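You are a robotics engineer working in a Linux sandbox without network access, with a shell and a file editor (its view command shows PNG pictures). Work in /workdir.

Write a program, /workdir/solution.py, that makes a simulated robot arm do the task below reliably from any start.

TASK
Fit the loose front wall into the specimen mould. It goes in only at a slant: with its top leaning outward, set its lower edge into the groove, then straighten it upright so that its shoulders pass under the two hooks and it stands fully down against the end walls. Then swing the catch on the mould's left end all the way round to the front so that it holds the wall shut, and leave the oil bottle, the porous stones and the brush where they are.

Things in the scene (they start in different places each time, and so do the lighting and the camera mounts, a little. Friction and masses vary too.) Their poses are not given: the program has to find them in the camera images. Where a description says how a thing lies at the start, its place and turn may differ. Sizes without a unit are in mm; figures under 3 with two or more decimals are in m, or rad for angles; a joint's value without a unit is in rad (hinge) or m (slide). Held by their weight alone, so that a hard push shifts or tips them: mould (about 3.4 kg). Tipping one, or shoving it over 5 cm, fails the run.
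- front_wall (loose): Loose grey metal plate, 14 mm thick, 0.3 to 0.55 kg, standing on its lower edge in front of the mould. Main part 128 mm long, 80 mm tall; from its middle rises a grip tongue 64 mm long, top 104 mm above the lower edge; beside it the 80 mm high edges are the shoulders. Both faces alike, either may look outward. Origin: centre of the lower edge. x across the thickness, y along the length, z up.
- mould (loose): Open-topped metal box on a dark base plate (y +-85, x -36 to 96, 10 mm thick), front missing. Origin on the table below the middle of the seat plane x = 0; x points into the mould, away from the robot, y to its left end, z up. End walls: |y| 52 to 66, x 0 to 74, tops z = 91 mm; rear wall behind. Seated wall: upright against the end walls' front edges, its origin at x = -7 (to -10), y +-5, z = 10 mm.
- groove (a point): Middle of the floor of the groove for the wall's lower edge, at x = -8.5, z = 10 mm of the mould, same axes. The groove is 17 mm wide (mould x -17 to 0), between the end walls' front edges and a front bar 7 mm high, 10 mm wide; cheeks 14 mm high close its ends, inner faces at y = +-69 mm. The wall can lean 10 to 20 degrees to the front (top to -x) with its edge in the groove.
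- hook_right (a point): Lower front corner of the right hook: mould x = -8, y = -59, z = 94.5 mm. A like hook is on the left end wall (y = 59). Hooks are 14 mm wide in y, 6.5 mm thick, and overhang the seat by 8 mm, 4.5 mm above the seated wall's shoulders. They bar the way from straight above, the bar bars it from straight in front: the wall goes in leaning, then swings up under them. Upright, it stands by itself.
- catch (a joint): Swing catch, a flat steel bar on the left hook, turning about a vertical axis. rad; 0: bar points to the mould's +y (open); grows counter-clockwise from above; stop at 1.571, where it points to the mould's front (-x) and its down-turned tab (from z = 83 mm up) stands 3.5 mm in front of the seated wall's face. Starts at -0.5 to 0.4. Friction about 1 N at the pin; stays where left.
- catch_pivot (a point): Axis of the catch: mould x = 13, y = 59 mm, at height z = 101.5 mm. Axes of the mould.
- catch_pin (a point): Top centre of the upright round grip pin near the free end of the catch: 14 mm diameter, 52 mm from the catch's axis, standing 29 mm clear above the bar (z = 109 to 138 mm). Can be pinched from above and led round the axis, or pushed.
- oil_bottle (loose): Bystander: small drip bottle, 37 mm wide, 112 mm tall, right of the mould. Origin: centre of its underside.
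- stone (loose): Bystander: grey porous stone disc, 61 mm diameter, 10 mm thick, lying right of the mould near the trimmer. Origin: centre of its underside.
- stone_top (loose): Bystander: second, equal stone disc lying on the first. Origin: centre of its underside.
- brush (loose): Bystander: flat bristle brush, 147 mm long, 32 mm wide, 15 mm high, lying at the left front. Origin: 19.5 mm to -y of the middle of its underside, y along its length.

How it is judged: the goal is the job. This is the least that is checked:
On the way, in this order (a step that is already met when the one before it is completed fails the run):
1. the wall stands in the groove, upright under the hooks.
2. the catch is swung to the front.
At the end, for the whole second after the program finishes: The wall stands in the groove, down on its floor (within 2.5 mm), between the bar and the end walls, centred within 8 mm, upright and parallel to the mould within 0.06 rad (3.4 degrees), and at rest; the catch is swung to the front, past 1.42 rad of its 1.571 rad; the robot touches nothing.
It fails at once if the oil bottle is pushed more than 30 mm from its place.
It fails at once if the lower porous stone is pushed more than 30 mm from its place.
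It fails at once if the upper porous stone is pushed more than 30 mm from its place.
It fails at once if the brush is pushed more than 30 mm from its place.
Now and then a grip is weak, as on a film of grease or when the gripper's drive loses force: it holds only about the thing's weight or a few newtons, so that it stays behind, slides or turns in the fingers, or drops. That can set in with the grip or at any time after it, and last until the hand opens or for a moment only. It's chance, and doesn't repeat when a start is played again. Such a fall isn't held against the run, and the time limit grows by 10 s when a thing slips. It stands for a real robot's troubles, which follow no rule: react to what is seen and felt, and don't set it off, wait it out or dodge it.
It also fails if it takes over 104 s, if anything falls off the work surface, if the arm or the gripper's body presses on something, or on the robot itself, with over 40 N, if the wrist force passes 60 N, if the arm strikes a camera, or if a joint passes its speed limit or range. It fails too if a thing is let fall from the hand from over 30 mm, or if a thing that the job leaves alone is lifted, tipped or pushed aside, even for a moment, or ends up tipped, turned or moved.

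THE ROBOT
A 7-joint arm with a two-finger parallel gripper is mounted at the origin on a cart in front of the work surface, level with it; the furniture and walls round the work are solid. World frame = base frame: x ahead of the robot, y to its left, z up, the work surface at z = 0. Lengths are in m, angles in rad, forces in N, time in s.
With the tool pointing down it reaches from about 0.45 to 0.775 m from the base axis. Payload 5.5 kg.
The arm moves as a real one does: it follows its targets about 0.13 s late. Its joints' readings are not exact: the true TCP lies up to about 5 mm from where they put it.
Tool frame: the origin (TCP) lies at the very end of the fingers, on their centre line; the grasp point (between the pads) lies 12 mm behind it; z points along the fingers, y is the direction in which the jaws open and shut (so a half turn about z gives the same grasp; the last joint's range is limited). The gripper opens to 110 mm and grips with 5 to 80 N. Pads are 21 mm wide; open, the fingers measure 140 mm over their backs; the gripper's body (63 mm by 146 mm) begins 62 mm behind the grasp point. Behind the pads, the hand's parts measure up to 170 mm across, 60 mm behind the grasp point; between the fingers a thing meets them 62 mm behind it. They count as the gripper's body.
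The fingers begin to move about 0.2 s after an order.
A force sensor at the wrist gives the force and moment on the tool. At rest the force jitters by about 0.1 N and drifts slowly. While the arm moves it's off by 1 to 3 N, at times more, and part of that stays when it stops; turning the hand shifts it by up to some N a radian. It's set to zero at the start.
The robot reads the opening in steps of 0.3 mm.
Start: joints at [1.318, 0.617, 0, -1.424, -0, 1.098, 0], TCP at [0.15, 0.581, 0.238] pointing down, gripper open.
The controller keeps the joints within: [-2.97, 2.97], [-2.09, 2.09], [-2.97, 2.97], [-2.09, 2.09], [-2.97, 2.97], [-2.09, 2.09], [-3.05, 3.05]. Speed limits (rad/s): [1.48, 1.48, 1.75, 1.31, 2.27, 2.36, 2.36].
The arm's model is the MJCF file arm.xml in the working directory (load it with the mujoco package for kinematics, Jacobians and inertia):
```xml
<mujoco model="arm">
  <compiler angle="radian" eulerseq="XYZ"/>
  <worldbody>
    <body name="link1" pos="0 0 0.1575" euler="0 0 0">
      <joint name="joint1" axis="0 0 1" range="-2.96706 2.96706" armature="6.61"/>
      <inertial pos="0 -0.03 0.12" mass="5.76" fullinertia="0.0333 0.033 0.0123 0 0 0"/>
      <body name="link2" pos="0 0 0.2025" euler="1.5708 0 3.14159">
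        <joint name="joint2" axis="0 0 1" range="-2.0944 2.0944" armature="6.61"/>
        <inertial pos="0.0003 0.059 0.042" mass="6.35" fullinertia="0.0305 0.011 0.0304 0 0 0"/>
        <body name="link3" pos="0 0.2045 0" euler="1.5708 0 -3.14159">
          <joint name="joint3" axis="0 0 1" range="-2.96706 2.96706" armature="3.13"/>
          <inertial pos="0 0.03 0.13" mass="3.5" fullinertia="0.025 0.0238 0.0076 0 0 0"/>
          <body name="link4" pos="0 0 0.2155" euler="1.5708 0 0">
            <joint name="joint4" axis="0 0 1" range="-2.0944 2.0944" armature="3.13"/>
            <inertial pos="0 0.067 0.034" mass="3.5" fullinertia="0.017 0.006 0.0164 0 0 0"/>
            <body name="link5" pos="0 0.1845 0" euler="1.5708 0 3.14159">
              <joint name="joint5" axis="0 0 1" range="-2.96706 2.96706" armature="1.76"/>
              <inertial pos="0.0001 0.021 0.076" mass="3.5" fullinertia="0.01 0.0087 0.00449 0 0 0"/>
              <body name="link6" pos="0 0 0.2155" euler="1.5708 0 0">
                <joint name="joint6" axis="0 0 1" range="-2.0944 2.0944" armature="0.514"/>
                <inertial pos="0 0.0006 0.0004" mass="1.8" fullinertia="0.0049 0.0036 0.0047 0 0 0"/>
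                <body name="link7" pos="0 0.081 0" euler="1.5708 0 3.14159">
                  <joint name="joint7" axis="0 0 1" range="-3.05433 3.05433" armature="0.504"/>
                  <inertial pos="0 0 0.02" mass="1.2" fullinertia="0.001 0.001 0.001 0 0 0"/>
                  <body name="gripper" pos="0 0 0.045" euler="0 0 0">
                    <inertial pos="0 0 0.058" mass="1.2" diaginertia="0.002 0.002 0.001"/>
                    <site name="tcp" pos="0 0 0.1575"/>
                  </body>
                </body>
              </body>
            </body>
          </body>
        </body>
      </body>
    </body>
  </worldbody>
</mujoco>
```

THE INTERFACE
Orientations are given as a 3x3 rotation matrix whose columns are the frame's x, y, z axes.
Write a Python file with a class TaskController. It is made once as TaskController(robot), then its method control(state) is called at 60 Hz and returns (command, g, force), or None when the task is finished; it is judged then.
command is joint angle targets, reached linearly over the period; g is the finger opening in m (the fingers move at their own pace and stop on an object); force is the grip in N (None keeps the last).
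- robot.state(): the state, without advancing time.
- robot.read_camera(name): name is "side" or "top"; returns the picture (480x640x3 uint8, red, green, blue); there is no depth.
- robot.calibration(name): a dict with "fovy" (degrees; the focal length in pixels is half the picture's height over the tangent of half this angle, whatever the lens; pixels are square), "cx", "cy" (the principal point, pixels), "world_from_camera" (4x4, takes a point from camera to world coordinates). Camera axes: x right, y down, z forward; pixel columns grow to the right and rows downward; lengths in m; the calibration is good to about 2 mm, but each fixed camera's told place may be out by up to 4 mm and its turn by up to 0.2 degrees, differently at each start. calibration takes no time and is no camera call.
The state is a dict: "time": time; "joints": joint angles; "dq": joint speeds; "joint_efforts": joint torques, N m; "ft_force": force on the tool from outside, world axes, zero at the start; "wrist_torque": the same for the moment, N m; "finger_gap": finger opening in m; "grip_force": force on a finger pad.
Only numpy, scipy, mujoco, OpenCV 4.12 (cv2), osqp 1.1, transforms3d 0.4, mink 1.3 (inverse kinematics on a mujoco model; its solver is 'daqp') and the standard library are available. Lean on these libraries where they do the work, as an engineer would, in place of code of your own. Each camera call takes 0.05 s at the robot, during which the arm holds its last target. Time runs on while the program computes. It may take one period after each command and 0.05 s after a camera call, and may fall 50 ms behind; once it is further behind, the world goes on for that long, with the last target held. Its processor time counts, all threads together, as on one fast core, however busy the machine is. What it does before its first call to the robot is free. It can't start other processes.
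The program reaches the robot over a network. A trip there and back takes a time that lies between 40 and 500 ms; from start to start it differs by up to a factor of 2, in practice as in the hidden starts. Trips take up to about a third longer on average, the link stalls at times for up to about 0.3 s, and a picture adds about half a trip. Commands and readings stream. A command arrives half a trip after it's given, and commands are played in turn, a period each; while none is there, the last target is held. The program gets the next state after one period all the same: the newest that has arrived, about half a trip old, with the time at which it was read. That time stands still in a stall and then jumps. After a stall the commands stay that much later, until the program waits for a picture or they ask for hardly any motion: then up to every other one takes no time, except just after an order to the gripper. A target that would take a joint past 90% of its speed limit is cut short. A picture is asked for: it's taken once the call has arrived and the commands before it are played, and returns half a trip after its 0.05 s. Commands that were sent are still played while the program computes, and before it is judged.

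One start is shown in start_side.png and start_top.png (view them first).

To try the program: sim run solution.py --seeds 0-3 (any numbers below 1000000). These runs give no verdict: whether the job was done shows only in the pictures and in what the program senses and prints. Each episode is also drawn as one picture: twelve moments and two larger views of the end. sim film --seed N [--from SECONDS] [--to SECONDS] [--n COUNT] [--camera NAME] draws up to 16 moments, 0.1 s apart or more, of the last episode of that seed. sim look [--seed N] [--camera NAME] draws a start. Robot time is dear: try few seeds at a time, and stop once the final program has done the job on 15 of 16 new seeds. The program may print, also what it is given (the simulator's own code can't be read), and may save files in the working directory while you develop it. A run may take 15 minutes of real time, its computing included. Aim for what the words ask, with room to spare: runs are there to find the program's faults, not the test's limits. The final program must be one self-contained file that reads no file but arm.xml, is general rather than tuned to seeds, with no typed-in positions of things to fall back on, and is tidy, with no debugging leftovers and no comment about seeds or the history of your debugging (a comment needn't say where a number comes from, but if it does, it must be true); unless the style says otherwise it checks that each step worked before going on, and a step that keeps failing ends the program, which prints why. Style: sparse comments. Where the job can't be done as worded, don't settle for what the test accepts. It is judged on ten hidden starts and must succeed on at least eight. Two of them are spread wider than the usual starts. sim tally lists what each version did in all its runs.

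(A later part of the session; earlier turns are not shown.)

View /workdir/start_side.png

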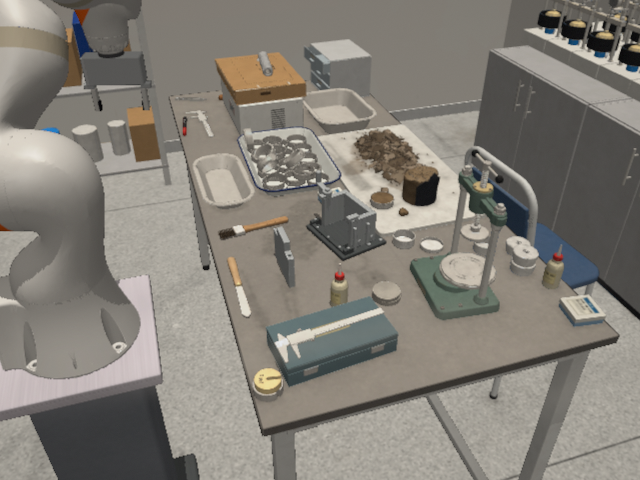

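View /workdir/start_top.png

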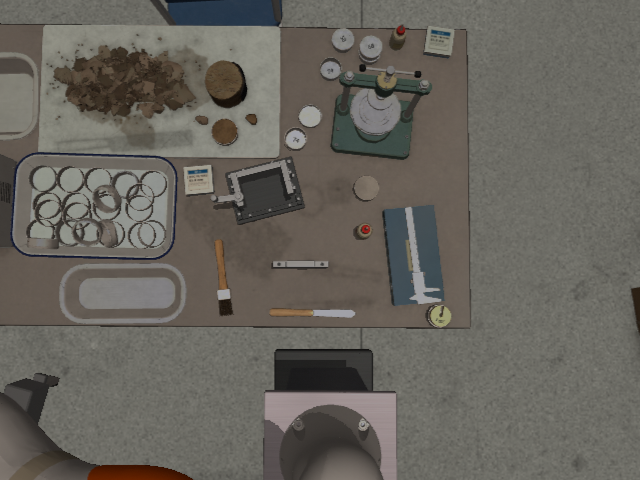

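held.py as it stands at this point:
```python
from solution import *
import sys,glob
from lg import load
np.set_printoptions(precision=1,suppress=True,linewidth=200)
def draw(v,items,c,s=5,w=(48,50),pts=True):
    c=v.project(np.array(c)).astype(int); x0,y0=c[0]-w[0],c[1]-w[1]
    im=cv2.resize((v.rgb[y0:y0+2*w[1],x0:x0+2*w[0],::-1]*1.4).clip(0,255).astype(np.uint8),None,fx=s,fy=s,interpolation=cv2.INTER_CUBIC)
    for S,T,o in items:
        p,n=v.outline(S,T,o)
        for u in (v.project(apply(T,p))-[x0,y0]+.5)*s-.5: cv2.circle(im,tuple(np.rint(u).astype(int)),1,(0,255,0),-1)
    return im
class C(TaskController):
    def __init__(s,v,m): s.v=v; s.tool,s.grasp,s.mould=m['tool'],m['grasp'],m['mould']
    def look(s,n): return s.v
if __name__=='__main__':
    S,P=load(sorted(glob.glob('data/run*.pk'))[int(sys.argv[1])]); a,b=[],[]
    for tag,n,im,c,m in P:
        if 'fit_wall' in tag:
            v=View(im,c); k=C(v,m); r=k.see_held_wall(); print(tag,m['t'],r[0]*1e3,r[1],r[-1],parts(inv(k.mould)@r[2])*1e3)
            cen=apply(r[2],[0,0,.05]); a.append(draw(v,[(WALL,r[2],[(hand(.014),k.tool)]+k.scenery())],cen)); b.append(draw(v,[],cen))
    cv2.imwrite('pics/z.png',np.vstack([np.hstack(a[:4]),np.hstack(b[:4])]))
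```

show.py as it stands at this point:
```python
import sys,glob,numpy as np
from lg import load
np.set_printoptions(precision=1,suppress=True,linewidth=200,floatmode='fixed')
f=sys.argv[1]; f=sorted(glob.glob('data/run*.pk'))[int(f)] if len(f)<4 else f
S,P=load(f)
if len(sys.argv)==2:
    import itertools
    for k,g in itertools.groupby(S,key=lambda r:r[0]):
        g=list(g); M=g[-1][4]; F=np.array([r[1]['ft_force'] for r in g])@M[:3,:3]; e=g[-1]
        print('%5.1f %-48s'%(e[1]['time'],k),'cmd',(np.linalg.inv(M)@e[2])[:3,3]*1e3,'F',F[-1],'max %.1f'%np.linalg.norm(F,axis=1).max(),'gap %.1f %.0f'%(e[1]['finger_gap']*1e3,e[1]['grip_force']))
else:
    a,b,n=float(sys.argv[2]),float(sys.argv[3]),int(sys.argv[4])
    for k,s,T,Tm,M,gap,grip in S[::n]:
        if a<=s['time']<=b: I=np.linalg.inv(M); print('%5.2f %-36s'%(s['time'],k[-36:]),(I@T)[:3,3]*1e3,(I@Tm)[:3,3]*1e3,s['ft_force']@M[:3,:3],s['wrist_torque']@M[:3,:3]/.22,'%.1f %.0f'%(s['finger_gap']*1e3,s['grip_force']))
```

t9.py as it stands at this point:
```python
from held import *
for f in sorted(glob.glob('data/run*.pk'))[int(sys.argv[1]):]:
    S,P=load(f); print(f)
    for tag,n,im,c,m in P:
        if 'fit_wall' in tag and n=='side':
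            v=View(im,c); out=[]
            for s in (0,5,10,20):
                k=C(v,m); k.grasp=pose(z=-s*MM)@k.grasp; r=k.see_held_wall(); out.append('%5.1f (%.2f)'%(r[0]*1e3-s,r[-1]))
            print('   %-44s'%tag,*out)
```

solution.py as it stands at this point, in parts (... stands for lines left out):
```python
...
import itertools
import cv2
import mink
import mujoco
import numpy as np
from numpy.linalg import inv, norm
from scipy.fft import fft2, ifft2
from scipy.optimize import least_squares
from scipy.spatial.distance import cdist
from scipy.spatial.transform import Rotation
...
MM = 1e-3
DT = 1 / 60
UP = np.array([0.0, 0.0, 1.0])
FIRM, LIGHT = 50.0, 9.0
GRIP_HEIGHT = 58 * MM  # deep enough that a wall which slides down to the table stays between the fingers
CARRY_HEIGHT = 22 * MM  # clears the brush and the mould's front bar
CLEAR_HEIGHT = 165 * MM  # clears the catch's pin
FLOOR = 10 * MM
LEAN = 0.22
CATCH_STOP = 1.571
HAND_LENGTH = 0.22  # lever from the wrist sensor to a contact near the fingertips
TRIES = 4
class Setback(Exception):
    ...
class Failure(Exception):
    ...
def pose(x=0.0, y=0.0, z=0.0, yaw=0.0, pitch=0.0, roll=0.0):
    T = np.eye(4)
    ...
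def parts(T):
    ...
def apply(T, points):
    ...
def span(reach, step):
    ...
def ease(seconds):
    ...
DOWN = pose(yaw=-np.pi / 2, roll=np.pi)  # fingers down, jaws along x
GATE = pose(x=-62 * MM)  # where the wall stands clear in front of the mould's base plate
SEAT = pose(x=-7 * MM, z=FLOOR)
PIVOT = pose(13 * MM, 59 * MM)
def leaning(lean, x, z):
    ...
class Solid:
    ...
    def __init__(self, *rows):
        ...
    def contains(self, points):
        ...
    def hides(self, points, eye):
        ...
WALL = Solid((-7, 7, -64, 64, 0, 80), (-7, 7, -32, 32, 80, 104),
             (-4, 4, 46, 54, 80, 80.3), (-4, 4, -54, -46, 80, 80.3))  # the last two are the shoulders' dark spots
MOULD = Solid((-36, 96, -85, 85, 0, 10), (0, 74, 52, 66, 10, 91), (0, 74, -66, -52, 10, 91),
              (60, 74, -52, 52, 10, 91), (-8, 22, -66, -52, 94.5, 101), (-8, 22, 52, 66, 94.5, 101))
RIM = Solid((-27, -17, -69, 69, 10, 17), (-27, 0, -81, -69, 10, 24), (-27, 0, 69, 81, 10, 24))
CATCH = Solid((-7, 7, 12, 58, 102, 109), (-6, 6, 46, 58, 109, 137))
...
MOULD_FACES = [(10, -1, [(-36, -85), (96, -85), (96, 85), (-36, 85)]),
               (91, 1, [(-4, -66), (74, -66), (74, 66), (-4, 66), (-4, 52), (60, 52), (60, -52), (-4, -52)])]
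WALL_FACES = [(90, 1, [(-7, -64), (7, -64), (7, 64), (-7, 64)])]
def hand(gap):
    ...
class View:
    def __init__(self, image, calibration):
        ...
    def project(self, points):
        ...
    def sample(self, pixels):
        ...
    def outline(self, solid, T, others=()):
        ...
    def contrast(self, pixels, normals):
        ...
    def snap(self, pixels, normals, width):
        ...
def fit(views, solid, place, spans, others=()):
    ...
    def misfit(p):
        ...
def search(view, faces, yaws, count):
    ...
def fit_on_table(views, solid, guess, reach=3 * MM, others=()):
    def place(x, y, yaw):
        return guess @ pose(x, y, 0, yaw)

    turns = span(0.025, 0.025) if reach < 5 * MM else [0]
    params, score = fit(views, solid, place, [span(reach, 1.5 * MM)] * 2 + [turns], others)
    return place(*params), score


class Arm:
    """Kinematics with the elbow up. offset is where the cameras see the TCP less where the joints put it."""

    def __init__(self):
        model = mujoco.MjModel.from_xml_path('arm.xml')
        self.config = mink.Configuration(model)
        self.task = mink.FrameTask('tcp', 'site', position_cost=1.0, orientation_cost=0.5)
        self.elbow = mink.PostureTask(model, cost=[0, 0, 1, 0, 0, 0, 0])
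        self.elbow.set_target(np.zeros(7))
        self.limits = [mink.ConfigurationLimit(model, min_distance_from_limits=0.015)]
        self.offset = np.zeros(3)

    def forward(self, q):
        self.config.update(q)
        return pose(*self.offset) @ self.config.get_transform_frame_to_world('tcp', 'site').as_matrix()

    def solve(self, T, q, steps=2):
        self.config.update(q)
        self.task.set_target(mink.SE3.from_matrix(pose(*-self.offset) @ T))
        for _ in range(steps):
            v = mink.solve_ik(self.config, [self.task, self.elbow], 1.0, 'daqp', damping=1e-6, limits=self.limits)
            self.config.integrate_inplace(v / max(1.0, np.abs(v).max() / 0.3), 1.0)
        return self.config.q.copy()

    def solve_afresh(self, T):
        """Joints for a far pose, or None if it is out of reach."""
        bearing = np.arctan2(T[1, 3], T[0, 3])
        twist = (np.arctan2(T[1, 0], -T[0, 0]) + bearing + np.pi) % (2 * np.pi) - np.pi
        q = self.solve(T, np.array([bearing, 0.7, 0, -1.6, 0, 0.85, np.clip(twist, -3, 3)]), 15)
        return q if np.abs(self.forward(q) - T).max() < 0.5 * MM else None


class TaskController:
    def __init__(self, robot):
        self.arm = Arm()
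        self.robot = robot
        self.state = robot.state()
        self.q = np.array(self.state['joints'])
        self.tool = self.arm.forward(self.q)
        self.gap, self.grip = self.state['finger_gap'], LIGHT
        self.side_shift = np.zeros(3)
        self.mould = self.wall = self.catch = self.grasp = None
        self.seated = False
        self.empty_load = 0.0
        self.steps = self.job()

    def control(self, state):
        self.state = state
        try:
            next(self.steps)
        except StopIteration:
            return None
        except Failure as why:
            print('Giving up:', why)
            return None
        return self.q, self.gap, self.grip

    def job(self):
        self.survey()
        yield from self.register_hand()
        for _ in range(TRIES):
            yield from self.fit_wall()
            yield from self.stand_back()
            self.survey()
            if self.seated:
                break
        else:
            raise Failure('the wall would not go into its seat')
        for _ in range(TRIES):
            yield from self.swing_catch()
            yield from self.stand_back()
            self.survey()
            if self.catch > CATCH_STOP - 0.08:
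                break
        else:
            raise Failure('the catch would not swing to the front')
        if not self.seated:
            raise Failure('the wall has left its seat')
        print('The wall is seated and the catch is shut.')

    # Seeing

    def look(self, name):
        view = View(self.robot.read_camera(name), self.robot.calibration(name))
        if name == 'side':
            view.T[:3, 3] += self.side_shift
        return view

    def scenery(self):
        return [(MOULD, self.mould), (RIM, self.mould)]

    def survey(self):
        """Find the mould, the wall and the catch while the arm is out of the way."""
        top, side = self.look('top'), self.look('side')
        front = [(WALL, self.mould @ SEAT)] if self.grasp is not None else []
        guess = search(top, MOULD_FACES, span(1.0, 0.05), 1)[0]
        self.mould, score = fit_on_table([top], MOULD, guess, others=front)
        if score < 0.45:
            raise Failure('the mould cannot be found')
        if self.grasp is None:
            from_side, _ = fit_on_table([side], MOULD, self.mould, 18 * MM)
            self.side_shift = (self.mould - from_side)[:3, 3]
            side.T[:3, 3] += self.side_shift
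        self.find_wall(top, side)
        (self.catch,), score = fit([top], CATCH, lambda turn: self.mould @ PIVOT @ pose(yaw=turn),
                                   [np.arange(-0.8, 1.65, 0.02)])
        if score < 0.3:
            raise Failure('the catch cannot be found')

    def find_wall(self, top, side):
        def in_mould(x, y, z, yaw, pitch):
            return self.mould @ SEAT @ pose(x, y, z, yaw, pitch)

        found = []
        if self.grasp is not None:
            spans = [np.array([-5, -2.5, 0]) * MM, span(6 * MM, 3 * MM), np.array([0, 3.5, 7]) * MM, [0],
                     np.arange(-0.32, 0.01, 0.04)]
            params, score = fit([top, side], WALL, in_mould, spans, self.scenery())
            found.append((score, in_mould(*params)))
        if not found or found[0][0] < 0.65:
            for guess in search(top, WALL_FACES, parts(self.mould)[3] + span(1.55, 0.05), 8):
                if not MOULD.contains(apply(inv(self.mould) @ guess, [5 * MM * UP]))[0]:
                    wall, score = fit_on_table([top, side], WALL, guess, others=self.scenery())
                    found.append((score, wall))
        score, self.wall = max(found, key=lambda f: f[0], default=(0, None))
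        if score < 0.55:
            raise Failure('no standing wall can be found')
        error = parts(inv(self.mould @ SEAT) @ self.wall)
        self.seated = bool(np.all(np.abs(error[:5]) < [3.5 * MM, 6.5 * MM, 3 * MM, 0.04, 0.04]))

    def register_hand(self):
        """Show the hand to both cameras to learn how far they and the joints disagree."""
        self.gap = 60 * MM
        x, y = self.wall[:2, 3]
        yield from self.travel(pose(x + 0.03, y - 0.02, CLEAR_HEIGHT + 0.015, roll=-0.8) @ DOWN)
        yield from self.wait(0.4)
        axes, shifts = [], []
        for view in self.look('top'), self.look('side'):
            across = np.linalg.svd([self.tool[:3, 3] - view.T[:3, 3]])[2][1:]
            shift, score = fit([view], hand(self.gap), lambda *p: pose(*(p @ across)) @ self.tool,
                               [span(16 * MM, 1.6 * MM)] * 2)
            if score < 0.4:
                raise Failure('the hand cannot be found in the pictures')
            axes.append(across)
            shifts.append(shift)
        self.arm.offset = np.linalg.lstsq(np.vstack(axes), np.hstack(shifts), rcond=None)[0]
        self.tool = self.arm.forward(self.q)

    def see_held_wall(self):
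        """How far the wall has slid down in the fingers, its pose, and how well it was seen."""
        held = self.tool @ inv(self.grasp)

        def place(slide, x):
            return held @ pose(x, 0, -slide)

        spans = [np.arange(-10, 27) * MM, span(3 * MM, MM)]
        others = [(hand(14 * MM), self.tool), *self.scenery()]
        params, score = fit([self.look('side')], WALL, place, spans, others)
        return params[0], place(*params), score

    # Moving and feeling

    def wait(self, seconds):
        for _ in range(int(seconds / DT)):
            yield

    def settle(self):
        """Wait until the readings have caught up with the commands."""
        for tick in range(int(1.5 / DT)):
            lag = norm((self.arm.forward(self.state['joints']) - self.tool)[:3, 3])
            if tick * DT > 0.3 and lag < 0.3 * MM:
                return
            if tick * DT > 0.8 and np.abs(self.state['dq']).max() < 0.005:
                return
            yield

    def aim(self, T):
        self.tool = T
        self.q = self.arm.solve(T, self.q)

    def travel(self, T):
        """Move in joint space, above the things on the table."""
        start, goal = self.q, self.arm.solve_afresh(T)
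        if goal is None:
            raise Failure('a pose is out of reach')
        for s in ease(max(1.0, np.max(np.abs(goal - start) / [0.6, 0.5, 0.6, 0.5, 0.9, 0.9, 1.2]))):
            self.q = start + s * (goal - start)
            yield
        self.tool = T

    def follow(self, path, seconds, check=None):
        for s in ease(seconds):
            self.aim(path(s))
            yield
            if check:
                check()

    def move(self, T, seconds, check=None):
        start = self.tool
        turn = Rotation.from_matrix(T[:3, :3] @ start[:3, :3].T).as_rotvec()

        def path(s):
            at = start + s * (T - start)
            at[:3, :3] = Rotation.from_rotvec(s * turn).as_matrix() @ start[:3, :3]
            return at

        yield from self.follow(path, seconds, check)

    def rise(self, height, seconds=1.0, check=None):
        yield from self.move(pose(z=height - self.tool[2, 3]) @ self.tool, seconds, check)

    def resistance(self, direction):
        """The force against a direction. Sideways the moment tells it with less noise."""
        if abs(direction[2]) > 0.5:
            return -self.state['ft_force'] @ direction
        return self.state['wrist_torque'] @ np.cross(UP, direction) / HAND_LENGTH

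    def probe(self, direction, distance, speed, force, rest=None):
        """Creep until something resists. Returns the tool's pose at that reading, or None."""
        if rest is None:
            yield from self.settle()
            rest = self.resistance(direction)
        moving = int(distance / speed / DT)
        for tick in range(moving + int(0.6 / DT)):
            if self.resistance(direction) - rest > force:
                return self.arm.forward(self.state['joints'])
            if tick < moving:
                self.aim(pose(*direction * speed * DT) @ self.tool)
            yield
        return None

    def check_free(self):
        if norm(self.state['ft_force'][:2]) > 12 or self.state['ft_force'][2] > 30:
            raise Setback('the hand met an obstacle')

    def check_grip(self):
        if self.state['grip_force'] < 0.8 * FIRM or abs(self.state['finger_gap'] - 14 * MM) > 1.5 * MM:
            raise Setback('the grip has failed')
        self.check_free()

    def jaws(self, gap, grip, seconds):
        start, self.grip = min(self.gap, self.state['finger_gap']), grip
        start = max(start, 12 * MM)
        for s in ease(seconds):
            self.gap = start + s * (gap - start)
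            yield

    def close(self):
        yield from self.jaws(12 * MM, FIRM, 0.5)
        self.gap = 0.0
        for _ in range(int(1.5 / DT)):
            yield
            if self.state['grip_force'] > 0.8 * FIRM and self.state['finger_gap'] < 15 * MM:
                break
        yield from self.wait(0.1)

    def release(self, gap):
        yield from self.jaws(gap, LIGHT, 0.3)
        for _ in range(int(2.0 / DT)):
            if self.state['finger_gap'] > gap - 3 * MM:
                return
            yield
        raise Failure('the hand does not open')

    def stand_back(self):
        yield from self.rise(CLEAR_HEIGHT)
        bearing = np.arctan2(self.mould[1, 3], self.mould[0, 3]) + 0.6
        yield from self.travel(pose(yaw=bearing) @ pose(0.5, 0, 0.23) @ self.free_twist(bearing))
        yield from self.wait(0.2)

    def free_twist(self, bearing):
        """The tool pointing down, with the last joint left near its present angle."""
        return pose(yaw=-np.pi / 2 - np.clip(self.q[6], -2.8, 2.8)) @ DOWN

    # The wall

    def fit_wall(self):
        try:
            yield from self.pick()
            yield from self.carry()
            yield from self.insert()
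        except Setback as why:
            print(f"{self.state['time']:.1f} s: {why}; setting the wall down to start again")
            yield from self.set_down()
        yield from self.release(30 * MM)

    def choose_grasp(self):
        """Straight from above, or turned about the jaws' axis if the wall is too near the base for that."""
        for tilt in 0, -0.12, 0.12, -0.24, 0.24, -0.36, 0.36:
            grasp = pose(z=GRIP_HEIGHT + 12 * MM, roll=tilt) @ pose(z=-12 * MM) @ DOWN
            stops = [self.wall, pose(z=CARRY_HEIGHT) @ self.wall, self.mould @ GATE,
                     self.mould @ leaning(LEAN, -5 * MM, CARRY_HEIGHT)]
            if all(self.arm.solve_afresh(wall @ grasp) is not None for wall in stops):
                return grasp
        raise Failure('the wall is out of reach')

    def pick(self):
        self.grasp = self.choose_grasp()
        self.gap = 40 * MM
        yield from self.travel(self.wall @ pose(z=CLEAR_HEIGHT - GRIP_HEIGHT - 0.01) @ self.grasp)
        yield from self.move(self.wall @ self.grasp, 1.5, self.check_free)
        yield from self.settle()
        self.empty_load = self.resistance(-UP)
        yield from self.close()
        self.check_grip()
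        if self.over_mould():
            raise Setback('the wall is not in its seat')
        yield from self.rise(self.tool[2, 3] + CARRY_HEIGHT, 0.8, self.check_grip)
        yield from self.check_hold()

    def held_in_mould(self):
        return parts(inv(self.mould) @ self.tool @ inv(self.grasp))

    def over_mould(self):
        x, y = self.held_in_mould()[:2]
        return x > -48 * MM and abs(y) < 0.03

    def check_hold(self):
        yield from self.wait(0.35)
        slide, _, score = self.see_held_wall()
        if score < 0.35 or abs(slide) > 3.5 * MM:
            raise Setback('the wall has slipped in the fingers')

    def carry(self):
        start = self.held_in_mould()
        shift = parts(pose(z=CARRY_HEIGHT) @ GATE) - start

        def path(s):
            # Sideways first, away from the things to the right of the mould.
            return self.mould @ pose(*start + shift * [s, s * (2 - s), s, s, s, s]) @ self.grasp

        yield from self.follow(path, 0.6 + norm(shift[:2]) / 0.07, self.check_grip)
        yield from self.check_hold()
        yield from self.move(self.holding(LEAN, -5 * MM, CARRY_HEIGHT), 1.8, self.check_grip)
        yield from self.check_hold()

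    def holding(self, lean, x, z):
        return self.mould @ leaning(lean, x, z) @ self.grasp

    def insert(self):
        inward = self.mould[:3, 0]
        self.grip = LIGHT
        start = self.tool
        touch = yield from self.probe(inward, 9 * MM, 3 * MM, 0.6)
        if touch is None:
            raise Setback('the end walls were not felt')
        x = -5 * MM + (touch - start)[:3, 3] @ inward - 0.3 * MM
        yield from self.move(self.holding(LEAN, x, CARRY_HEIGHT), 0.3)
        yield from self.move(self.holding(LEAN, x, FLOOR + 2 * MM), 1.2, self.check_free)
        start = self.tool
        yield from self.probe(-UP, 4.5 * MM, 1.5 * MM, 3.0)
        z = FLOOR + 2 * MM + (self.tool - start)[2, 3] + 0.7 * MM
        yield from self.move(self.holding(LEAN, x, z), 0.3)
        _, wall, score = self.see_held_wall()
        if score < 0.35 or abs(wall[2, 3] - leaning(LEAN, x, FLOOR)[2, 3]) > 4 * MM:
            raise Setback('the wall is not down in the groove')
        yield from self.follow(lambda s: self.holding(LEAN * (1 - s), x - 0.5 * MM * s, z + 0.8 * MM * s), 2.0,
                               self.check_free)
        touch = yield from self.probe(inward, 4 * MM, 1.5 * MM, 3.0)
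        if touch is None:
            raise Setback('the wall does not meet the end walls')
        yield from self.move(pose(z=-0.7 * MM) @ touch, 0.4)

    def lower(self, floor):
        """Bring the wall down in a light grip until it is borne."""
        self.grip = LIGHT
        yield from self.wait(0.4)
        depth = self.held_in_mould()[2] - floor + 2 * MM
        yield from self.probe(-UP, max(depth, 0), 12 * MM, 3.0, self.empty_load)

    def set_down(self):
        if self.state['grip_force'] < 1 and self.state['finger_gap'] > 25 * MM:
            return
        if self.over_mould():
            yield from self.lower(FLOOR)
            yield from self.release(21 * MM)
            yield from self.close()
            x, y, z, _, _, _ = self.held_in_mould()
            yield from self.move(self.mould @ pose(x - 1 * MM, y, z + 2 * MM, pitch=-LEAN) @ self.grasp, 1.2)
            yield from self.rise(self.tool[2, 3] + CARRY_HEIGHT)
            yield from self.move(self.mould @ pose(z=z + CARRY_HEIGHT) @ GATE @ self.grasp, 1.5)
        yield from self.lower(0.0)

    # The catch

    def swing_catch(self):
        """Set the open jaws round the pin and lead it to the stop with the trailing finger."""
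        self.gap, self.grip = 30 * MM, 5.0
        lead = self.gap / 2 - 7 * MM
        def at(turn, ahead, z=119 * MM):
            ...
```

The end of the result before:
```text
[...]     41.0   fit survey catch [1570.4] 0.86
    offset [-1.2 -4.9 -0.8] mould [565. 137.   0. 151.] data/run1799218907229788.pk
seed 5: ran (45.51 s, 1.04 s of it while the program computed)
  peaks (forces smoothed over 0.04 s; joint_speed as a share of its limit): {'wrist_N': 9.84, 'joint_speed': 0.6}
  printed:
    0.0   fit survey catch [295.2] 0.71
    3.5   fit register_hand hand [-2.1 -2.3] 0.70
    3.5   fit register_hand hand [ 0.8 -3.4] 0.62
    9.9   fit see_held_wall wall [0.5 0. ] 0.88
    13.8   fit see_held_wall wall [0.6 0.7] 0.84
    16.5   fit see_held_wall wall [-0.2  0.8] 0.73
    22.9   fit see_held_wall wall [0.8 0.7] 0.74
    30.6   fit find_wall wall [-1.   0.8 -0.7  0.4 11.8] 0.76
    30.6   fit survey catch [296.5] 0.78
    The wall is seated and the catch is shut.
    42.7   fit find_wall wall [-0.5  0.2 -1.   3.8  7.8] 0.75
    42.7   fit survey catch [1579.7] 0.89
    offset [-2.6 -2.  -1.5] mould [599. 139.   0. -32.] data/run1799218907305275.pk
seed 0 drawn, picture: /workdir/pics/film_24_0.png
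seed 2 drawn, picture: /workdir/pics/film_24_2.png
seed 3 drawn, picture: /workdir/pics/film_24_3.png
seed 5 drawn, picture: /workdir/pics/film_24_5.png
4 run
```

```bash
cd /workdir; ls -l data/run* | tail -4; sed -i 's/print(tag,m\[.t.\].*/print(tag,r[0])/; s/apply(r\[2\]/apply(r[1]/; s/(WALL,r\[2\]/(WALL,r[1]/' held.py; F=$(ls -S data/run* | head -1); N=$(ls data/run* | grep -n $F | cut -d: -f1); python held.py $((N-1)); python show.py $F | sed -n 14,24p;  python show.py $F 74.5 78 10; python show.py data/run1799218907348821.pk 10 14 8
```

View /workdir/pics/z.png

```text
-rw-r--r-- 1 agent agent 13529648 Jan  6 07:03 data/run1799218907229788.pk
-rw-r--r-- 1 agent agent 13586560 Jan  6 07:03 data/run1799218907305275.pk
-rw-r--r-- 1 agent agent 27916358 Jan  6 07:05 data/run1799218907305282.pk
-rw-r--r-- 1 agent agent 17165111 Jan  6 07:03 data/run1799218907348821.pk
fit_wall/pick:546/check_hold/wait -0.0006776164690648926
fit_wall/carry:570/check_hold/wait -6.98278746794701e-05
fit_wall/carry:572/check_hold/wait -0.00014146781824332048
fit_wall/insert:590/move/follow 0.010890464035156845
fit_wall/pick:546/check_hold/wait -0.0004935387647655379
fit_wall/carry:570/check_hold/wait -0.0004858506110233401
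fit_wall/carry:572/check_hold/wait -0.000691903104271436
fit_wall/insert:590/move/follow 0.008751969662523932
fit_wall/pick:546/check_hold/wait -0.0004448831647507064
fit_wall/carry:570/check_hold/wait -0.0004028476350637323
fit_wall/carry:572/check_hold/wait -0.0009380074986660593
fit_wall/insert:590/move/follow 0.010458844920481129
 15.4 fit_wall/carry:572/check_hold/wait               cmd [-24.5   0.0  80.1] F [-0.1 -0.2 -4.9] max 4.9 gap 13.7 50
 16.3 fit_wall/insert:581/probe/settle                 cmd [-24.5   0.0  80.1] F [-0.3 -0.0 -4.7] max 5.0 gap 13.7 50
 18.6 fit_wall/insert:581/probe                        cmd [-17.5  -0.0  80.1] F [-0.7 -0.0 -4.4] max 5.1 gap 14.1 9
 18.9 fit_wall/insert:585/move/follow                  cmd [-19.5   0.0  80.1] F [-2.7 -0.2 -4.4] max 5.4 gap 14.1 9
 20.1 fit_wall/insert:586/move/follow                  cmd [-19.5   0.0  70.1] F [-0.3  0.1 -4.5] max 5.9 gap 14.1 9
 20.5 fit_wall/insert:588/probe/settle                 cmd [-19.5   0.0  70.1] F [-0.3 -0.0 -4.9] max 4.9 gap 14.1 9
 22.2 fit_wall/insert:588/probe                        cmd [-19.5   0.0  67.6] F [-0.6  0.5 -2.3] max 4.9 gap 14.1 9
 22.5 fit_wall/insert:590/move/follow                  cmd [-19.5   0.0  68.3] F [-3.0 -0.4  9.9] max 10.4 gap 14.1 9
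 23.5 fit_wall/set_down:612/lower/wait                 cmd [-19.5   0.0  68.3] F [ 0.3  0.1 -2.9] max 11.2 gap 14.1 9
 23.9 fit_wall/set_down:612/lower/probe                cmd [-19.5   0.0  64.7] F [-0.4  0.5  1.0] max 3.0 gap 14.1 9
 24.3 fit_wall/set_down:613/release/jaws               cmd [-19.5   0.0  64.7] F [-3.2 -0.6 17.4] max 18.9 gap 14.1 9
74.63 fit_wall/pick:539/settle             [-61.9  -0.2  58.0] [-61.9  -0.3  64.1] [ 0.3  0.2 -0.2] [0.1 0.0 0.0] 39.9 0
74.80 fit_wall/pick:539/settle             [-61.9  -0.2  58.0] [-62.0  -0.3  58.9] [-0.6  0.2 -0.5] [ 0.1  0.0 -0.0] 39.9 0
74.97 fit_wall/pick:541/close/jaws         [-61.9  -0.2  58.0] [-61.9  -0.3  58.1] [-0.2  0.1 -0.0] [ 0.1  0.0 -0.0] 39.9 0
75.13 fit_wall/pick:541/close/jaws         [-61.9  -0.2  58.0] [-61.9  -0.2  58.0] [-0.4  0.2 -0.1] [ 0.0  0.1 -0.0] 39.9 0
75.30 fit_wall/pick:541/close/jaws         [-61.9  -0.2  58.0] [-61.9  -0.3  58.0] [-0.4  0.1  0.1] [ 0.1  0.0 -0.0] 39.9 0
75.47 fit_wall/pick:541/close              [-61.9  -0.2  58.0] [-61.9  -0.3  58.0] [-0.3  0.1  0.0] [0.1 0.0 0.0] 39.9 0
75.63 fit_wall/pick:541/close              [-61.9  -0.2  58.0] [-61.9  -0.2  58.0] [-0.2  0.0  0.1] [0.1 0.1 0.0] 34.3 0
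75.80 fit_wall/pick:541/close              [-61.9  -0.2  58.0] [-61.9  -0.3  58.0] [-0.3  0.2  0.1] [0.1 0.1 0.0] 21.9 0
75.97 fit_wall/pick:541/close/wait         [-61.9  -0.2  58.0] [-61.9  -0.3  58.0] [-0.4 -0.0 -0.3] [-0.1  0.1  0.1] 13.7 50
76.13 fit_wall/pick:545/rise/move/follow   [-61.9  -0.2  58.9] [-61.9  -0.2  58.0] [-1.2  0.2  0.1] [ 0.1  0.5 -0.1] 13.7 50
76.30 fit_wall/set_down:619/lower/wait     [-61.9  -0.2  58.9] [-61.9  -0.3  58.0] [-0.5  0.1  0.0] [0.1 0.2 0.1] 14.1 10
76.47 fit_wall/set_down:619/lower/wait     [-61.9  -0.2  58.9] [-61.9  -0.3  58.0] [-0.3  0.5 -0.4] [0.1 0.2 0.1] 14.1 10
76.63 fit_wall/set_down:619/lower/probe    [-61.9  -0.2  57.7] [-62.0  -0.3  58.5] [-0.4  0.2 -4.5] [ 0.0  0.0 -0.0] 14.1 9
76.80 fit_wall/set_down:619/lower/probe    [-61.9  -0.2  56.1] [-62.1  -0.3  58.8] [-0.4  0.2 -4.7] [0.0 0.1 0.0] 14.1 9
76.97 fit_wall/set_down:619/lower/probe    [-61.9  -0.2  56.1] [-62.0  -0.3  58.8] [-0.4  0.2 -4.4] [0.0 0.0 0.0] 14.1 9
77.13 fit_wall/release/jaws                [-61.9  -0.2  56.1] [-61.9  -0.3  57.9] [-3.8 -2.2 18.9] [-1.8  3.7 -0.0] 14.1 9
77.30 fit_wall/release/jaws                [-61.9  -0.2  56.1] [-61.8  -0.2  56.7] [-4.2 -0.8 18.6] [-0.9  4.1  0.1] 14.1 9
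77.47 fit_wall/release                     [-61.9  -0.2  56.1] [-61.8  -0.2  56.5] [-4.5 -1.0 19.3] [-1.0  4.4  0.0] 14.1 9
77.63 fit_wall/release                     [-61.9  -0.2  56.1] [-61.8  -0.2  56.5] [-4.6 -1.2 19.5] [-1.1  4.4  0.0] 14.1 9
77.80 fit_wall/release                     [-61.9  -0.2  56.1] [-61.9  -0.2  56.2] [-0.6  0.2 -0.0] [ 0.0  0.0 -0.0] 16.7 0
77.97 stand_back/rise/move/follow          [-61.9  -0.2  56.5] [-61.9  -0.3  56.1] [-0.3  0.2  0.2] [0.0 0.0 0.0] 28.1 0
10.05 fit_wall/pick:546/check_hold/wait    [-99.2 -97.8  80.0] [-99.3 -97.8  68.1] [ 0.0 -0.3 -3.0] [ 0.1 -0.0  0.0] 13.7 50
10.18 fit_wall/pick:546/check_hold/wait    [-99.2 -97.8  80.0] [-99.3 -97.8  73.2] [-0.3 -0.7 -3.3] [ 0.0 -0.0  0.1] 13.7 50
10.99 fit_wall/set_down:619/lower/wait     [-99.2 -97.7  80.0] [-99.3 -97.8  79.9] [ 0.3 -0.3 -2.3] [ 0.0 -0.1  0.0] 14.1 26
11.12 fit_wall/set_down:619/lower/wait     [-99.2 -97.7  80.0] [-99.3 -97.8  79.9] [ 0.0 -0.4 -3.4] [ 0.1 -0.0  0.0] 13.7 50
11.26 fit_wall/set_down:619/lower/wait     [-99.2 -97.7  80.0] [-99.3 -97.8  79.9] [ 0.0 -0.3 -3.4] [ 0.1 -0.0  0.0] 13.7 50
11.39 fit_wall/set_down:619/lower/probe    [-99.2 -97.7  79.8] [-99.3 -97.8  79.9] [-0.1 -0.4 -3.5] [ 0.1 -0.0  0.0] 13.7 50
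11.53 fit_wall/set_down:619/lower/probe    [-99.2 -97.7  78.2] [-99.3 -97.8  79.9] [-0.1 -0.3 -3.5] [0.0 0.0 0.0] 14.1 9
11.66 fit_wall/set_down:619/lower/probe    [-99.2 -97.7  76.6] [-99.3 -97.8  79.9] [-0.1 -0.4 -3.3] [ 0.0 -0.0  0.0] 14.1 9
11.79 fit_wall/set_down:619/lower/probe    [-99.2 -97.7  75.0] [-99.3 -97.7  79.9] [ 0.0 -0.2 -3.4] [ 0.0 -0.0  0.0] 14.1 9
11.93 fit_wall/set_down:619/lower/probe    [-99.2 -97.7  73.4] [-99.3 -97.7  79.6] [ 0.0 -0.4 -3.1] [ 0.0 -0.0  0.0] 14.1 9
12.06 fit_wall/set_down:619/lower/probe    [-99.2 -97.7  71.8] [-99.3 -97.7  78.3] [ 0.0 -0.4 -3.5] [-0.0  0.0  0.0] 14.1 9
12.19 fit_wall/set_down:619/lower/probe    [-99.2 -97.7  70.2] [-99.3 -97.7  76.7] [-0.0 -0.2 -3.2] [ 0.0 -0.0  0.0] 14.1 9
12.32 fit_wall/set_down:619/lower/probe    [-99.2 -97.7  68.6] [-99.3 -97.7  75.1] [ 0.0 -0.3 -3.4] [0.0 0.0 0.0] 14.1 9
12.46 fit_wall/set_down:619/lower/probe    [-99.2 -97.7  67.0] [-99.3 -97.8  73.5] [ 0.3 -0.4 -3.3] [0.0 0.0 0.0] 14.1 9
12.59 fit_wall/set_down:619/lower/probe    [-99.2 -97.7  65.4] [-99.3 -97.8  71.9] [-0.1 -0.5 -3.4] [0.0 0.0 0.0] 14.1 9
12.72 fit_wall/set_down:619/lower/probe    [-99.2 -97.7  63.8] [-99.3 -97.7  70.3] [ 0.3 -0.5 -3.1] [0.1 0.0 0.0] 14.1 9
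12.86 fit_wall/set_down:619/lower/probe    [-99.2 -97.7  62.2] [-99.3 -97.8  68.7] [-0.1 -0.2 -3.3] [-0.0 -0.0  0.0] 14.1 9
12.99 fit_wall/set_down:619/lower/probe    [-99.2 -97.7  60.6] [-99.3 -97.7  67.1] [ 0.1 -0.4 -3.1] [0.1 0.0 0.0] 14.1 9
13.12 fit_wall/set_down:619/lower/probe    [-99.2 -97.7  59.0] [-99.3 -97.7  65.5] [ 0.0 -0.1 -3.1] [ 0.0 -0.0  0.0] 14.1 9
13.26 fit_wall/set_down:619/lower/probe    [-99.2 -97.7  57.4] [-99.3 -97.7  63.9] [-0.1  0.1 -3.1] [0.0 0.0 0.0] 14.1 9
13.39 fit_wall/release/jaws                [-99.2 -97.7  56.8] [-99.2 -97.7  62.6] [-2.8 -0.9 16.5] [-0.4  3.1  0.0] 14.1 9
13.53 fit_wall/release/jaws                [-99.2 -97.7  56.8] [-99.1 -97.7  61.0] [-2.8  0.1 16.5] [ 0.5  3.1 -0.0] 14.1 9
13.66 fit_wall/release                     [-99.2 -97.7  56.8] [-99.1 -97.6  59.5] [-2.6  0.6 16.4] [ 0.9  3.0 -0.0] 14.1 9
13.79 fit_wall/release                     [-99.2 -97.7  56.8] [-99.1 -97.6  57.9] [-2.6  0.4 16.1] [ 1.0  2.9 -0.0] 14.1 9
13.93 fit_wall/release                     [-99.2 -97.7  56.8] [-99.1 -97.6  57.2] [-2.3  0.8 16.3] [ 1.0  2.9 -0.0] 14.1 9
```

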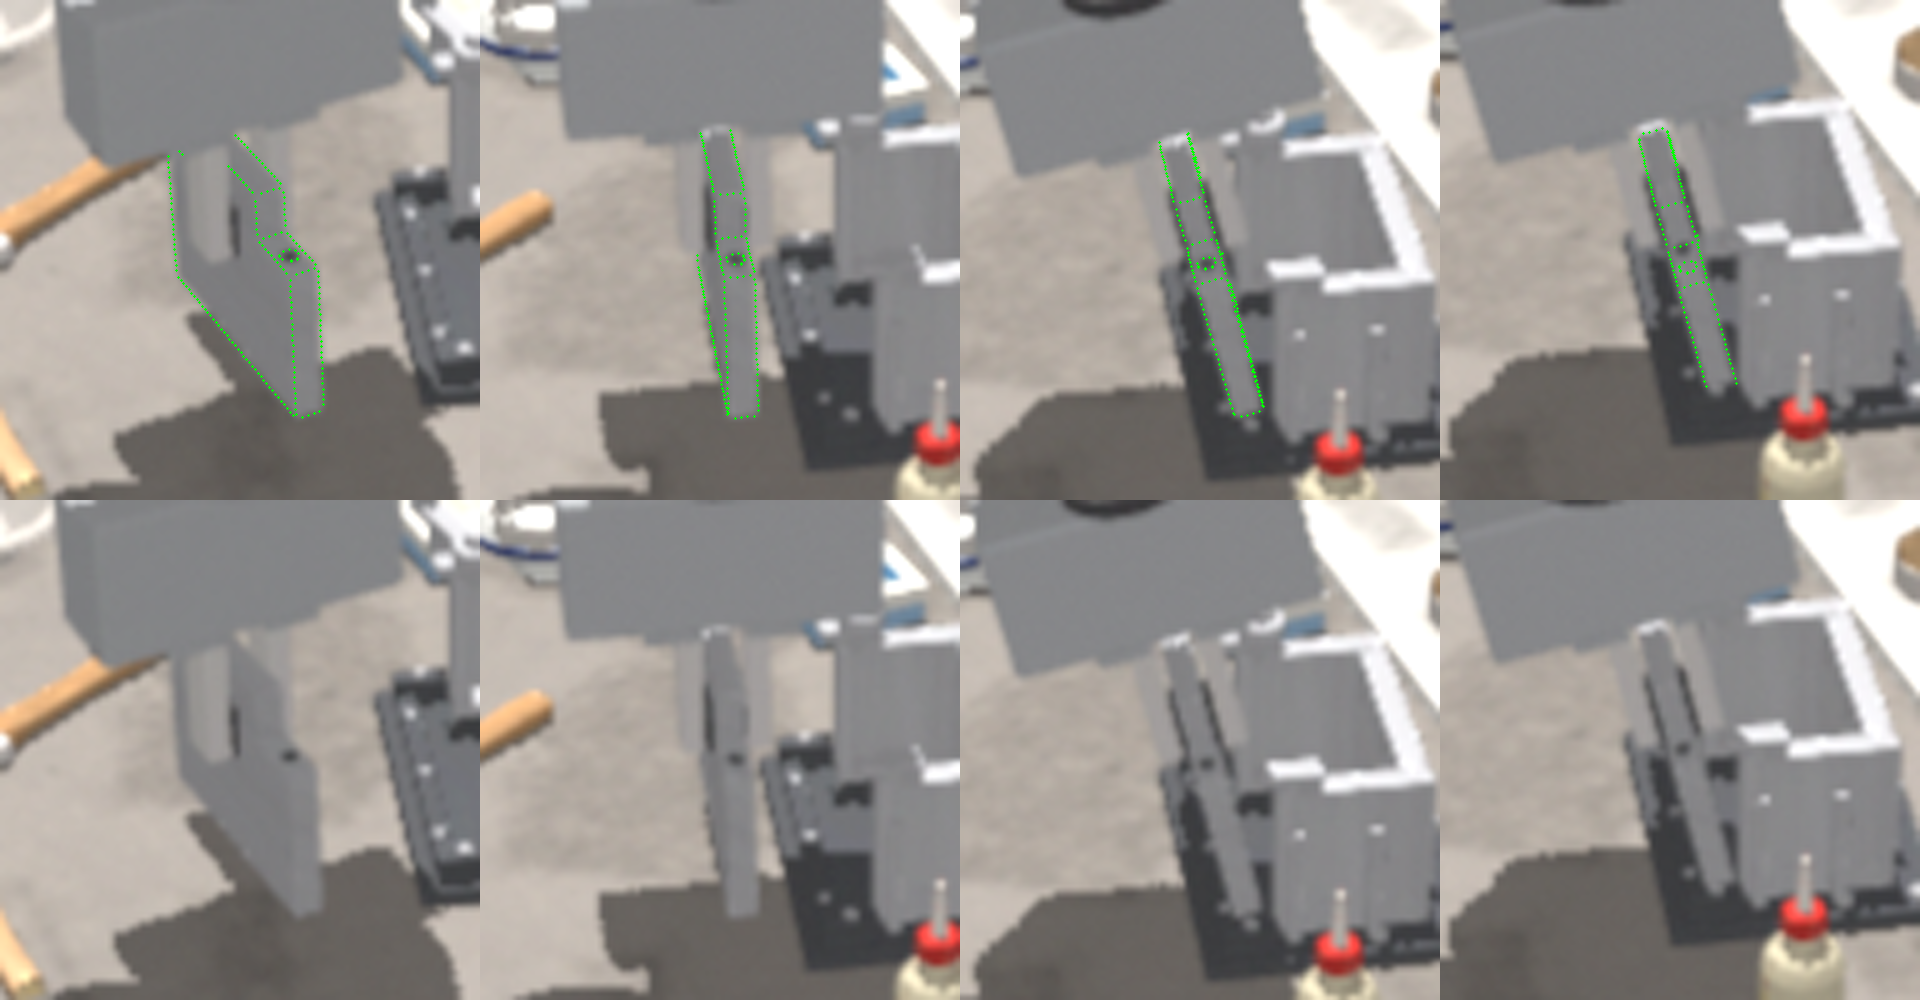

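```bash
cd /workdir; python - <<'E'
s=open('solution.py').read()
def rep(a,b):
    global s
    assert s.count(a)==1,a
    s=s.replace(a,b)
a=s.index("    def see_held_wall"); b=s.index("    # Moving and feeling")
s=s[:a]+'''    def see_slide(self):
        """How far the wall has slid down in the fingers, from the dark spot on its near shoulder; None if unseen."""
        view = self.look('side')
        slides, xs = np.meshgrid(np.arange(-18, 27, 0.5), span(3, 0.5))
        spots = np.c_[xs.ravel(), np.full(xs.size, -50), 80 - slides.ravel()]
        ring = np.array([(0, 0, 0), (4.5, 0, 0), (-4.5, 0, 0), (0, 8, 0), (0, -8, 0)])
        grey = view.sample(view.project(apply(self.tool @ inv(self.grasp), (spots[:, None] + ring) * MM))).mean(2)
        darkness = 1 - grey[:, 0] / np.maximum(grey[:, 1:].min(1), 1)
        return slides.ravel()[darkness.argmax()] * MM if darkness.max() > 0.08 else None

'''+s[b:]
rep("""        slide, _, score = self.see_held_wall()
        if score < 0.35 or abs(slide) > 3.5 * MM:
""","""        slide = self.see_slide()
        if slide is None or abs(slide) > 3.5 * MM:
""")
rep("""        _, wall, score = self.see_held_wall()
        if score < 0.35 or abs(wall[2, 3] - leaning(LEAN, x, FLOOR)[2, 3]) > 4 * MM:
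""","""        slide = self.see_slide()
        if slide is None or z - slide > FLOOR + 4 * MM:
""")
open('solution.py','w').write(s)
E
cat > t9.py <<'E'
from held import *
def dk(k,v):
    slides, xs = np.meshgrid(np.arange(-18, 27, 0.5), span(3, 0.5))
    spots = np.c_[xs.ravel(), np.full(xs.size, -50), 80 - slides.ravel()]
    ring = np.array([(0, 0, 0), (4.5, 0, 0), (-4.5, 0, 0), (0, 8, 0), (0, -8, 0)])
    grey = v.sample(v.project(apply(k.tool @ inv(k.grasp), (spots[:, None] + ring) * MM))).mean(2)
    d = 1 - grey[:, 0] / np.maximum(grey[:, 1:].min(1), 1); s=slides.ravel()
    return '%5.1f (%.2f, next %.2f) '%(s[d.argmax()],d.max(),d[abs(s-s[d.argmax()])>4].max())
for f in sorted(glob.glob('data/run*.pk'))[int(sys.argv[1]):]:
    S,P=load(f); out=[]
    for tag,n,im,c,m in P:
        if 'fit_wall' in tag and n=='side':
            v=View(im,c); out.append(dk(C(v,m),v))
    print(f[-10:],*out[:6])
E
OMP_NUM_THREADS=1 python t9.py 0
```

```text
2621318.pk  -0.5 (0.30, next 0.02)    0.0 (0.19, next -0.03)    0.0 (0.26, next 0.02)   -0.5 (0.31, next -0.00) 
0845827.pk   1.0 (0.40, next 0.01)    0.5 (0.28, next 0.01)    0.0 (0.32, next 0.01)    0.0 (0.35, next -0.01)    0.5 (0.29, next 0.02)    0.0 (0.29, next 0.01) 
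0925786.pk  -0.5 (0.40, next 0.00)   -0.5 (0.37, next -0.02)   -0.5 (0.36, next 0.01)    0.0 (0.38, next -0.00) 
0939644.pk  -0.5 (0.27, next -0.05)    0.5 (0.19, next 0.04)    0.0 (0.27, next 0.06)    1.0 (0.25, next 0.02) 
0951565.pk  -0.5 (0.37, next -0.01)    0.0 (0.31, next 0.03)   -1.0 (0.34, next 0.03)   -0.5 (0.32, next 0.08)   -1.0 (0.33, next 0.05)   -1.0 (0.33, next 0.04) 
7229788.pk  -1.0 (0.38, next -0.00)    1.0 (0.25, next 0.00)   -0.5 (0.32, next 0.03)    0.5 (0.27, next -0.01) 
7305275.pk  -2.0 (0.24, next 0.10)    0.5 (0.28, next 0.01)   -2.0 (0.28, next 0.01)   -2.0 (0.22, next 0.02) 
7305282.pk  -0.5 (0.37, next -0.01)    0.0 (0.32, next 0.03)    0.0 (0.32, next -0.00)    0.0 (0.32, next 0.00)   -1.0 (0.32, next 0.04)   -0.5 (0.33, next 0.03) 
7348821.pk   1.0 (0.39, next 0.01)    1.0 (0.41, next -0.01)    1.5 (0.30, next 0.01)    0.5 (0.29, next 0.00)    0.5 (0.32, next -0.00)
```

```bash
cd /workdir; python - <<'E'
s=open('solution.py').read()
def rep(a,b):
    global s
    assert s.count(a)==1,a
    s=s.replace(a,b)
rep("if slide is None or abs(slide) > 3.5 * MM:","if slide is None or not -5 * MM < slide < 3.5 * MM:")
rep("""        error = parts(inv(self.mould @ SEAT) @ self.wall)
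        self.seated = bool(np.all(np.abs(error[:5]) < [3.5 * MM, 6.5 * MM, 3 * MM, 0.04, 0.04]))
""","""        x, y, z, yaw, pitch, _ = parts(inv(self.mould @ SEAT) @ self.wall)
        self.seated = abs(x) < 4 * MM and abs(y) < 7 * MM and -5 * MM < z < 2.5 * MM and max(abs(yaw), abs(pitch)) < 0.045
""")
rep("self.state['grip_force'] < 0.8 * FIRM or","self.state['grip_force'] < 0.9 * FIRM or")
rep("self.state['grip_force'] > 0.8 * FIRM and","self.state['grip_force'] > 0.95 * FIRM and")
rep("""            yield from self.insert()
        except Setback as why:
            print(f"{self.state['time']:.1f} s: {why}; setting the wall down to start again")
            yield from self.set_down()
        yield from self.release(30 * MM)
""","""            yield from self.insert()
            yield from self.release(30 * MM)
        except Setback as why:
            print(f"{self.state['time']:.1f} s: {why}; starting again from the table")
            yield from self.set_down()
""")
rep("0.6 + norm(shift[:2]) / 0.07","0.6 + norm(shift[:2]) / 0.05")
rep("""        yield from self.move(self.holding(LEAN, x, CARRY_HEIGHT), 0.3)
""","""        hanging = self.resistance(-UP)
        yield from self.move(self.holding(LEAN, x, CARRY_HEIGHT), 0.3)
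""")
rep("""        start = self.tool
        yield from self.probe(-UP, 4.5 * MM, 1.5 * MM, 3.0)
""","""        yield from self.settle()
        start = self.tool
        yield from self.probe(-UP, 4.5 * MM, 1.5 * MM, 3.5, hanging)
""")
a=s.index("    def lower(self"); b=s.index("    # The catch")
s=s[:a]+'''    def put(self, lowest, gap):
        """Lower the wall in a light grip until it is borne, at most to the given height, and open the jaws.

        Returns False, without moving, if the wall is not between the fingers."""
        self.grip = LIGHT
        yield from self.wait(0.6)
        if not 10 * MM < self.state['finger_gap'] < 25 * MM:
            return False
        yield from self.probe(-UP, max(self.held_in_mould()[2] - lowest, 0), 12 * MM, 3.0, self.empty_load)
        yield from self.release(gap)
        return True

    def set_down(self):
        if not self.over_mould():
            yield from self.put(-2 * MM, 30 * MM)
        elif (yield from self.put(FLOOR - 2 * MM, 21 * MM)):
            yield from self.close()
            x, y, z = self.held_in_mould()[:3]
            yield from self.move(self.mould @ pose(x - MM, y, z + 2 * MM, pitch=-LEAN) @ self.grasp, 1.0)
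            yield from self.rise(self.tool[2, 3] + CARRY_HEIGHT, 0.8)
            yield from self.move(self.mould @ pose(z=z + CARRY_HEIGHT) @ GATE @ self.grasp, 1.5)
            # The new grip is deeper than the first if the wall stood on the bar or a cheek.
            yield from self.put(-16 * MM, 30 * MM)

'''+s[b:]
open('solution.py','w').write(s)
d=open('devtail.py').read()
d=d.replace("    def control(self, state):","""    def see_slide(self):
        r = super().see_slide(); _LOG.append('  slide %s' % (r if r is None else round(r * 1e3, 1))); return r
    def control(self, state):""")
open('devtail.py','w').write(d)
E
cat > inject.py <<'E'


import os
class TaskController(TaskController):
    # test only: the jaws go slack from a chosen moment until the next opening; the readings hide it if HIDE
    def __init__(self, robot):
        super().__init__(robot); self.t0 = None; self.done = False; self.key = None; self.seen = []
    def control(self, state):
        on = self.t0 is not None and not self.done and self.ticks > DELAY * 60
        if on and HIDE and state['finger_gap'] > .012: state = dict(state, grip_force=self.grip, finger_gap=.0138)
        r = super().control(state)
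        if r is None: return r
        if WHERE in self.last:
            k = self.last.split('/')[1]
            if k not in self.seen: self.seen.append(k)
            if self.t0 is None and len(self.seen) == NTH: self.t0 = state['time']; self.ticks = 0
        if self.t0 is not None: self.ticks += 1
        if on and self.gap > .016: self.done = True; print('slack ends', state['time'])
        if on and not self.done: return r[0], .0147, r[2]
        return r
E
mk(){ (cat solution.py devtail.py; echo "WHERE,NTH,DELAY,HIDE=$2"; cat inject.py) > $1; }
mk i1.py "'carry',1,1.0,True"; mk i2.py "'carry',3,0.3,True"; mk i3.py "'insert',1,1.5,True"
(sim run i1.py --seeds 6 > o1; sim run i2.py --seeds 0 > o2; sim run i3.py --seeds 7 > o3); cat o1 o2 o3 | grep -v "fit_on_table\|register"
```

```text
seed 6: ran (57.98 s, 1.24 s of it while the program computed)
  peaks (forces smoothed over 0.04 s; joint_speed as a share of its limit): {'wrist_N': 15.51, 'joint_speed': 0.59}
  printed:
    0.0   fit survey catch [294.7] 0.72
    9.6   slide -0.5
    12.2 s: the wall has slipped in the fingers; starting again from the table
    12.2   slide 25.5
    slack ends 13.8583
    16.8   fit find_wall wall [-2.000e-01 -1.800e+00  3.400e+00  8.900e+00 -2.783e+02] 0.34
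    16.8   fit survey catch [297.5] 0.72
    23.8   slide 0.0
    25.4   slide -0.5
    28.2   slide 0.0
    35.1   slide -0.5
    42.9   fit find_wall wall [-0.6  0.6 -0.9 -0.5  5.2] 0.83
    42.9   fit survey catch [294.7] 0.70
    The wall is seated and the catch is shut.
    55.1   fit find_wall wall [-0.6 -0.5 -0.4 -0.5  4.2] 0.81
    55.1   fit survey catch [1573.5] 0.83
    offset [ 0.7 -3.4 -1.7] mould [567. 149.   0.  25.] data/run1799219308523835.pk
seed 6 drawn, picture: /workdir/pics/film_25_6.png
1 run
seed 0: ran (70.01 s, 1.62 s of it while the program computed)
  peaks (forces smoothed over 0.04 s; joint_speed as a share of its limit): {'wrist_N': 29.92, 'joint_speed': 0.6}
  printed:
    0.0   fit survey catch [385.5] 0.74
    10.0   slide 0.0
    13.0   slide 0.0
    15.0 s: the hand met an obstacle; starting again from the table
    slack ends 15.7333
    27.9   fit find_wall wall [  -5.5   -3.3    3.7   -7.2 -267.5] 0.38
    27.9   fit survey catch [381.4] 0.76
    35.0   slide -1.0
    36.9   slide 0.0
    39.7   slide -0.5
    47.0   slide -0.5
    54.8   fit find_wall wall [ 0.9 -0.6 -0.2 -1.6 -2.5] 0.70
    54.8   fit survey catch [381.5] 0.69
    The wall is seated and the catch is shut.
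    67.1   fit find_wall wall [ 0.5 -0.8  0.  -2.4  0.2] 0.70
    67.1   fit survey catch [1573.9] 0.86
    offset [ 3.  -2.  -1.1] mould [ 601.   96.    0. -195.] data/run1799219450484206.pk
seed 0 drawn, picture: /workdir/pics/film_26_0.png
1 run
seed 7: ran (47.64 s, 1.23 s of it while the program computed)
  peaks (forces smoothed over 0.04 s; joint_speed as a share of its limit): {'wrist_N': 13.56, 'joint_speed': 0.6}
  printed:
    0.0   fit survey catch [334.4] 0.78
    9.9   slide -1.0
    14.1   slide 0.0
    16.7   slide -0.5
    25.5   slide -3.0
    slack ends 29.65
    32.6   fit find_wall wall [ 0.6  0.3 -1.  -0.4 -5.7] 0.81
    32.6   fit survey catch [333.2] 0.84
    The wall is seated and the catch is shut.
    45.0   fit find_wall wall [ 0.5  0.5 -1.1 -0.6 -4.5] 0.78
    45.0   fit survey catch [1574.7] 0.81
    offset [ 0.8 -2.1 -0.7] mould [586. 174.   0. -61.] data/run1799219601431204.pk
seed 7 drawn, picture: /workdir/pics/film_27_7.png
1 run
```

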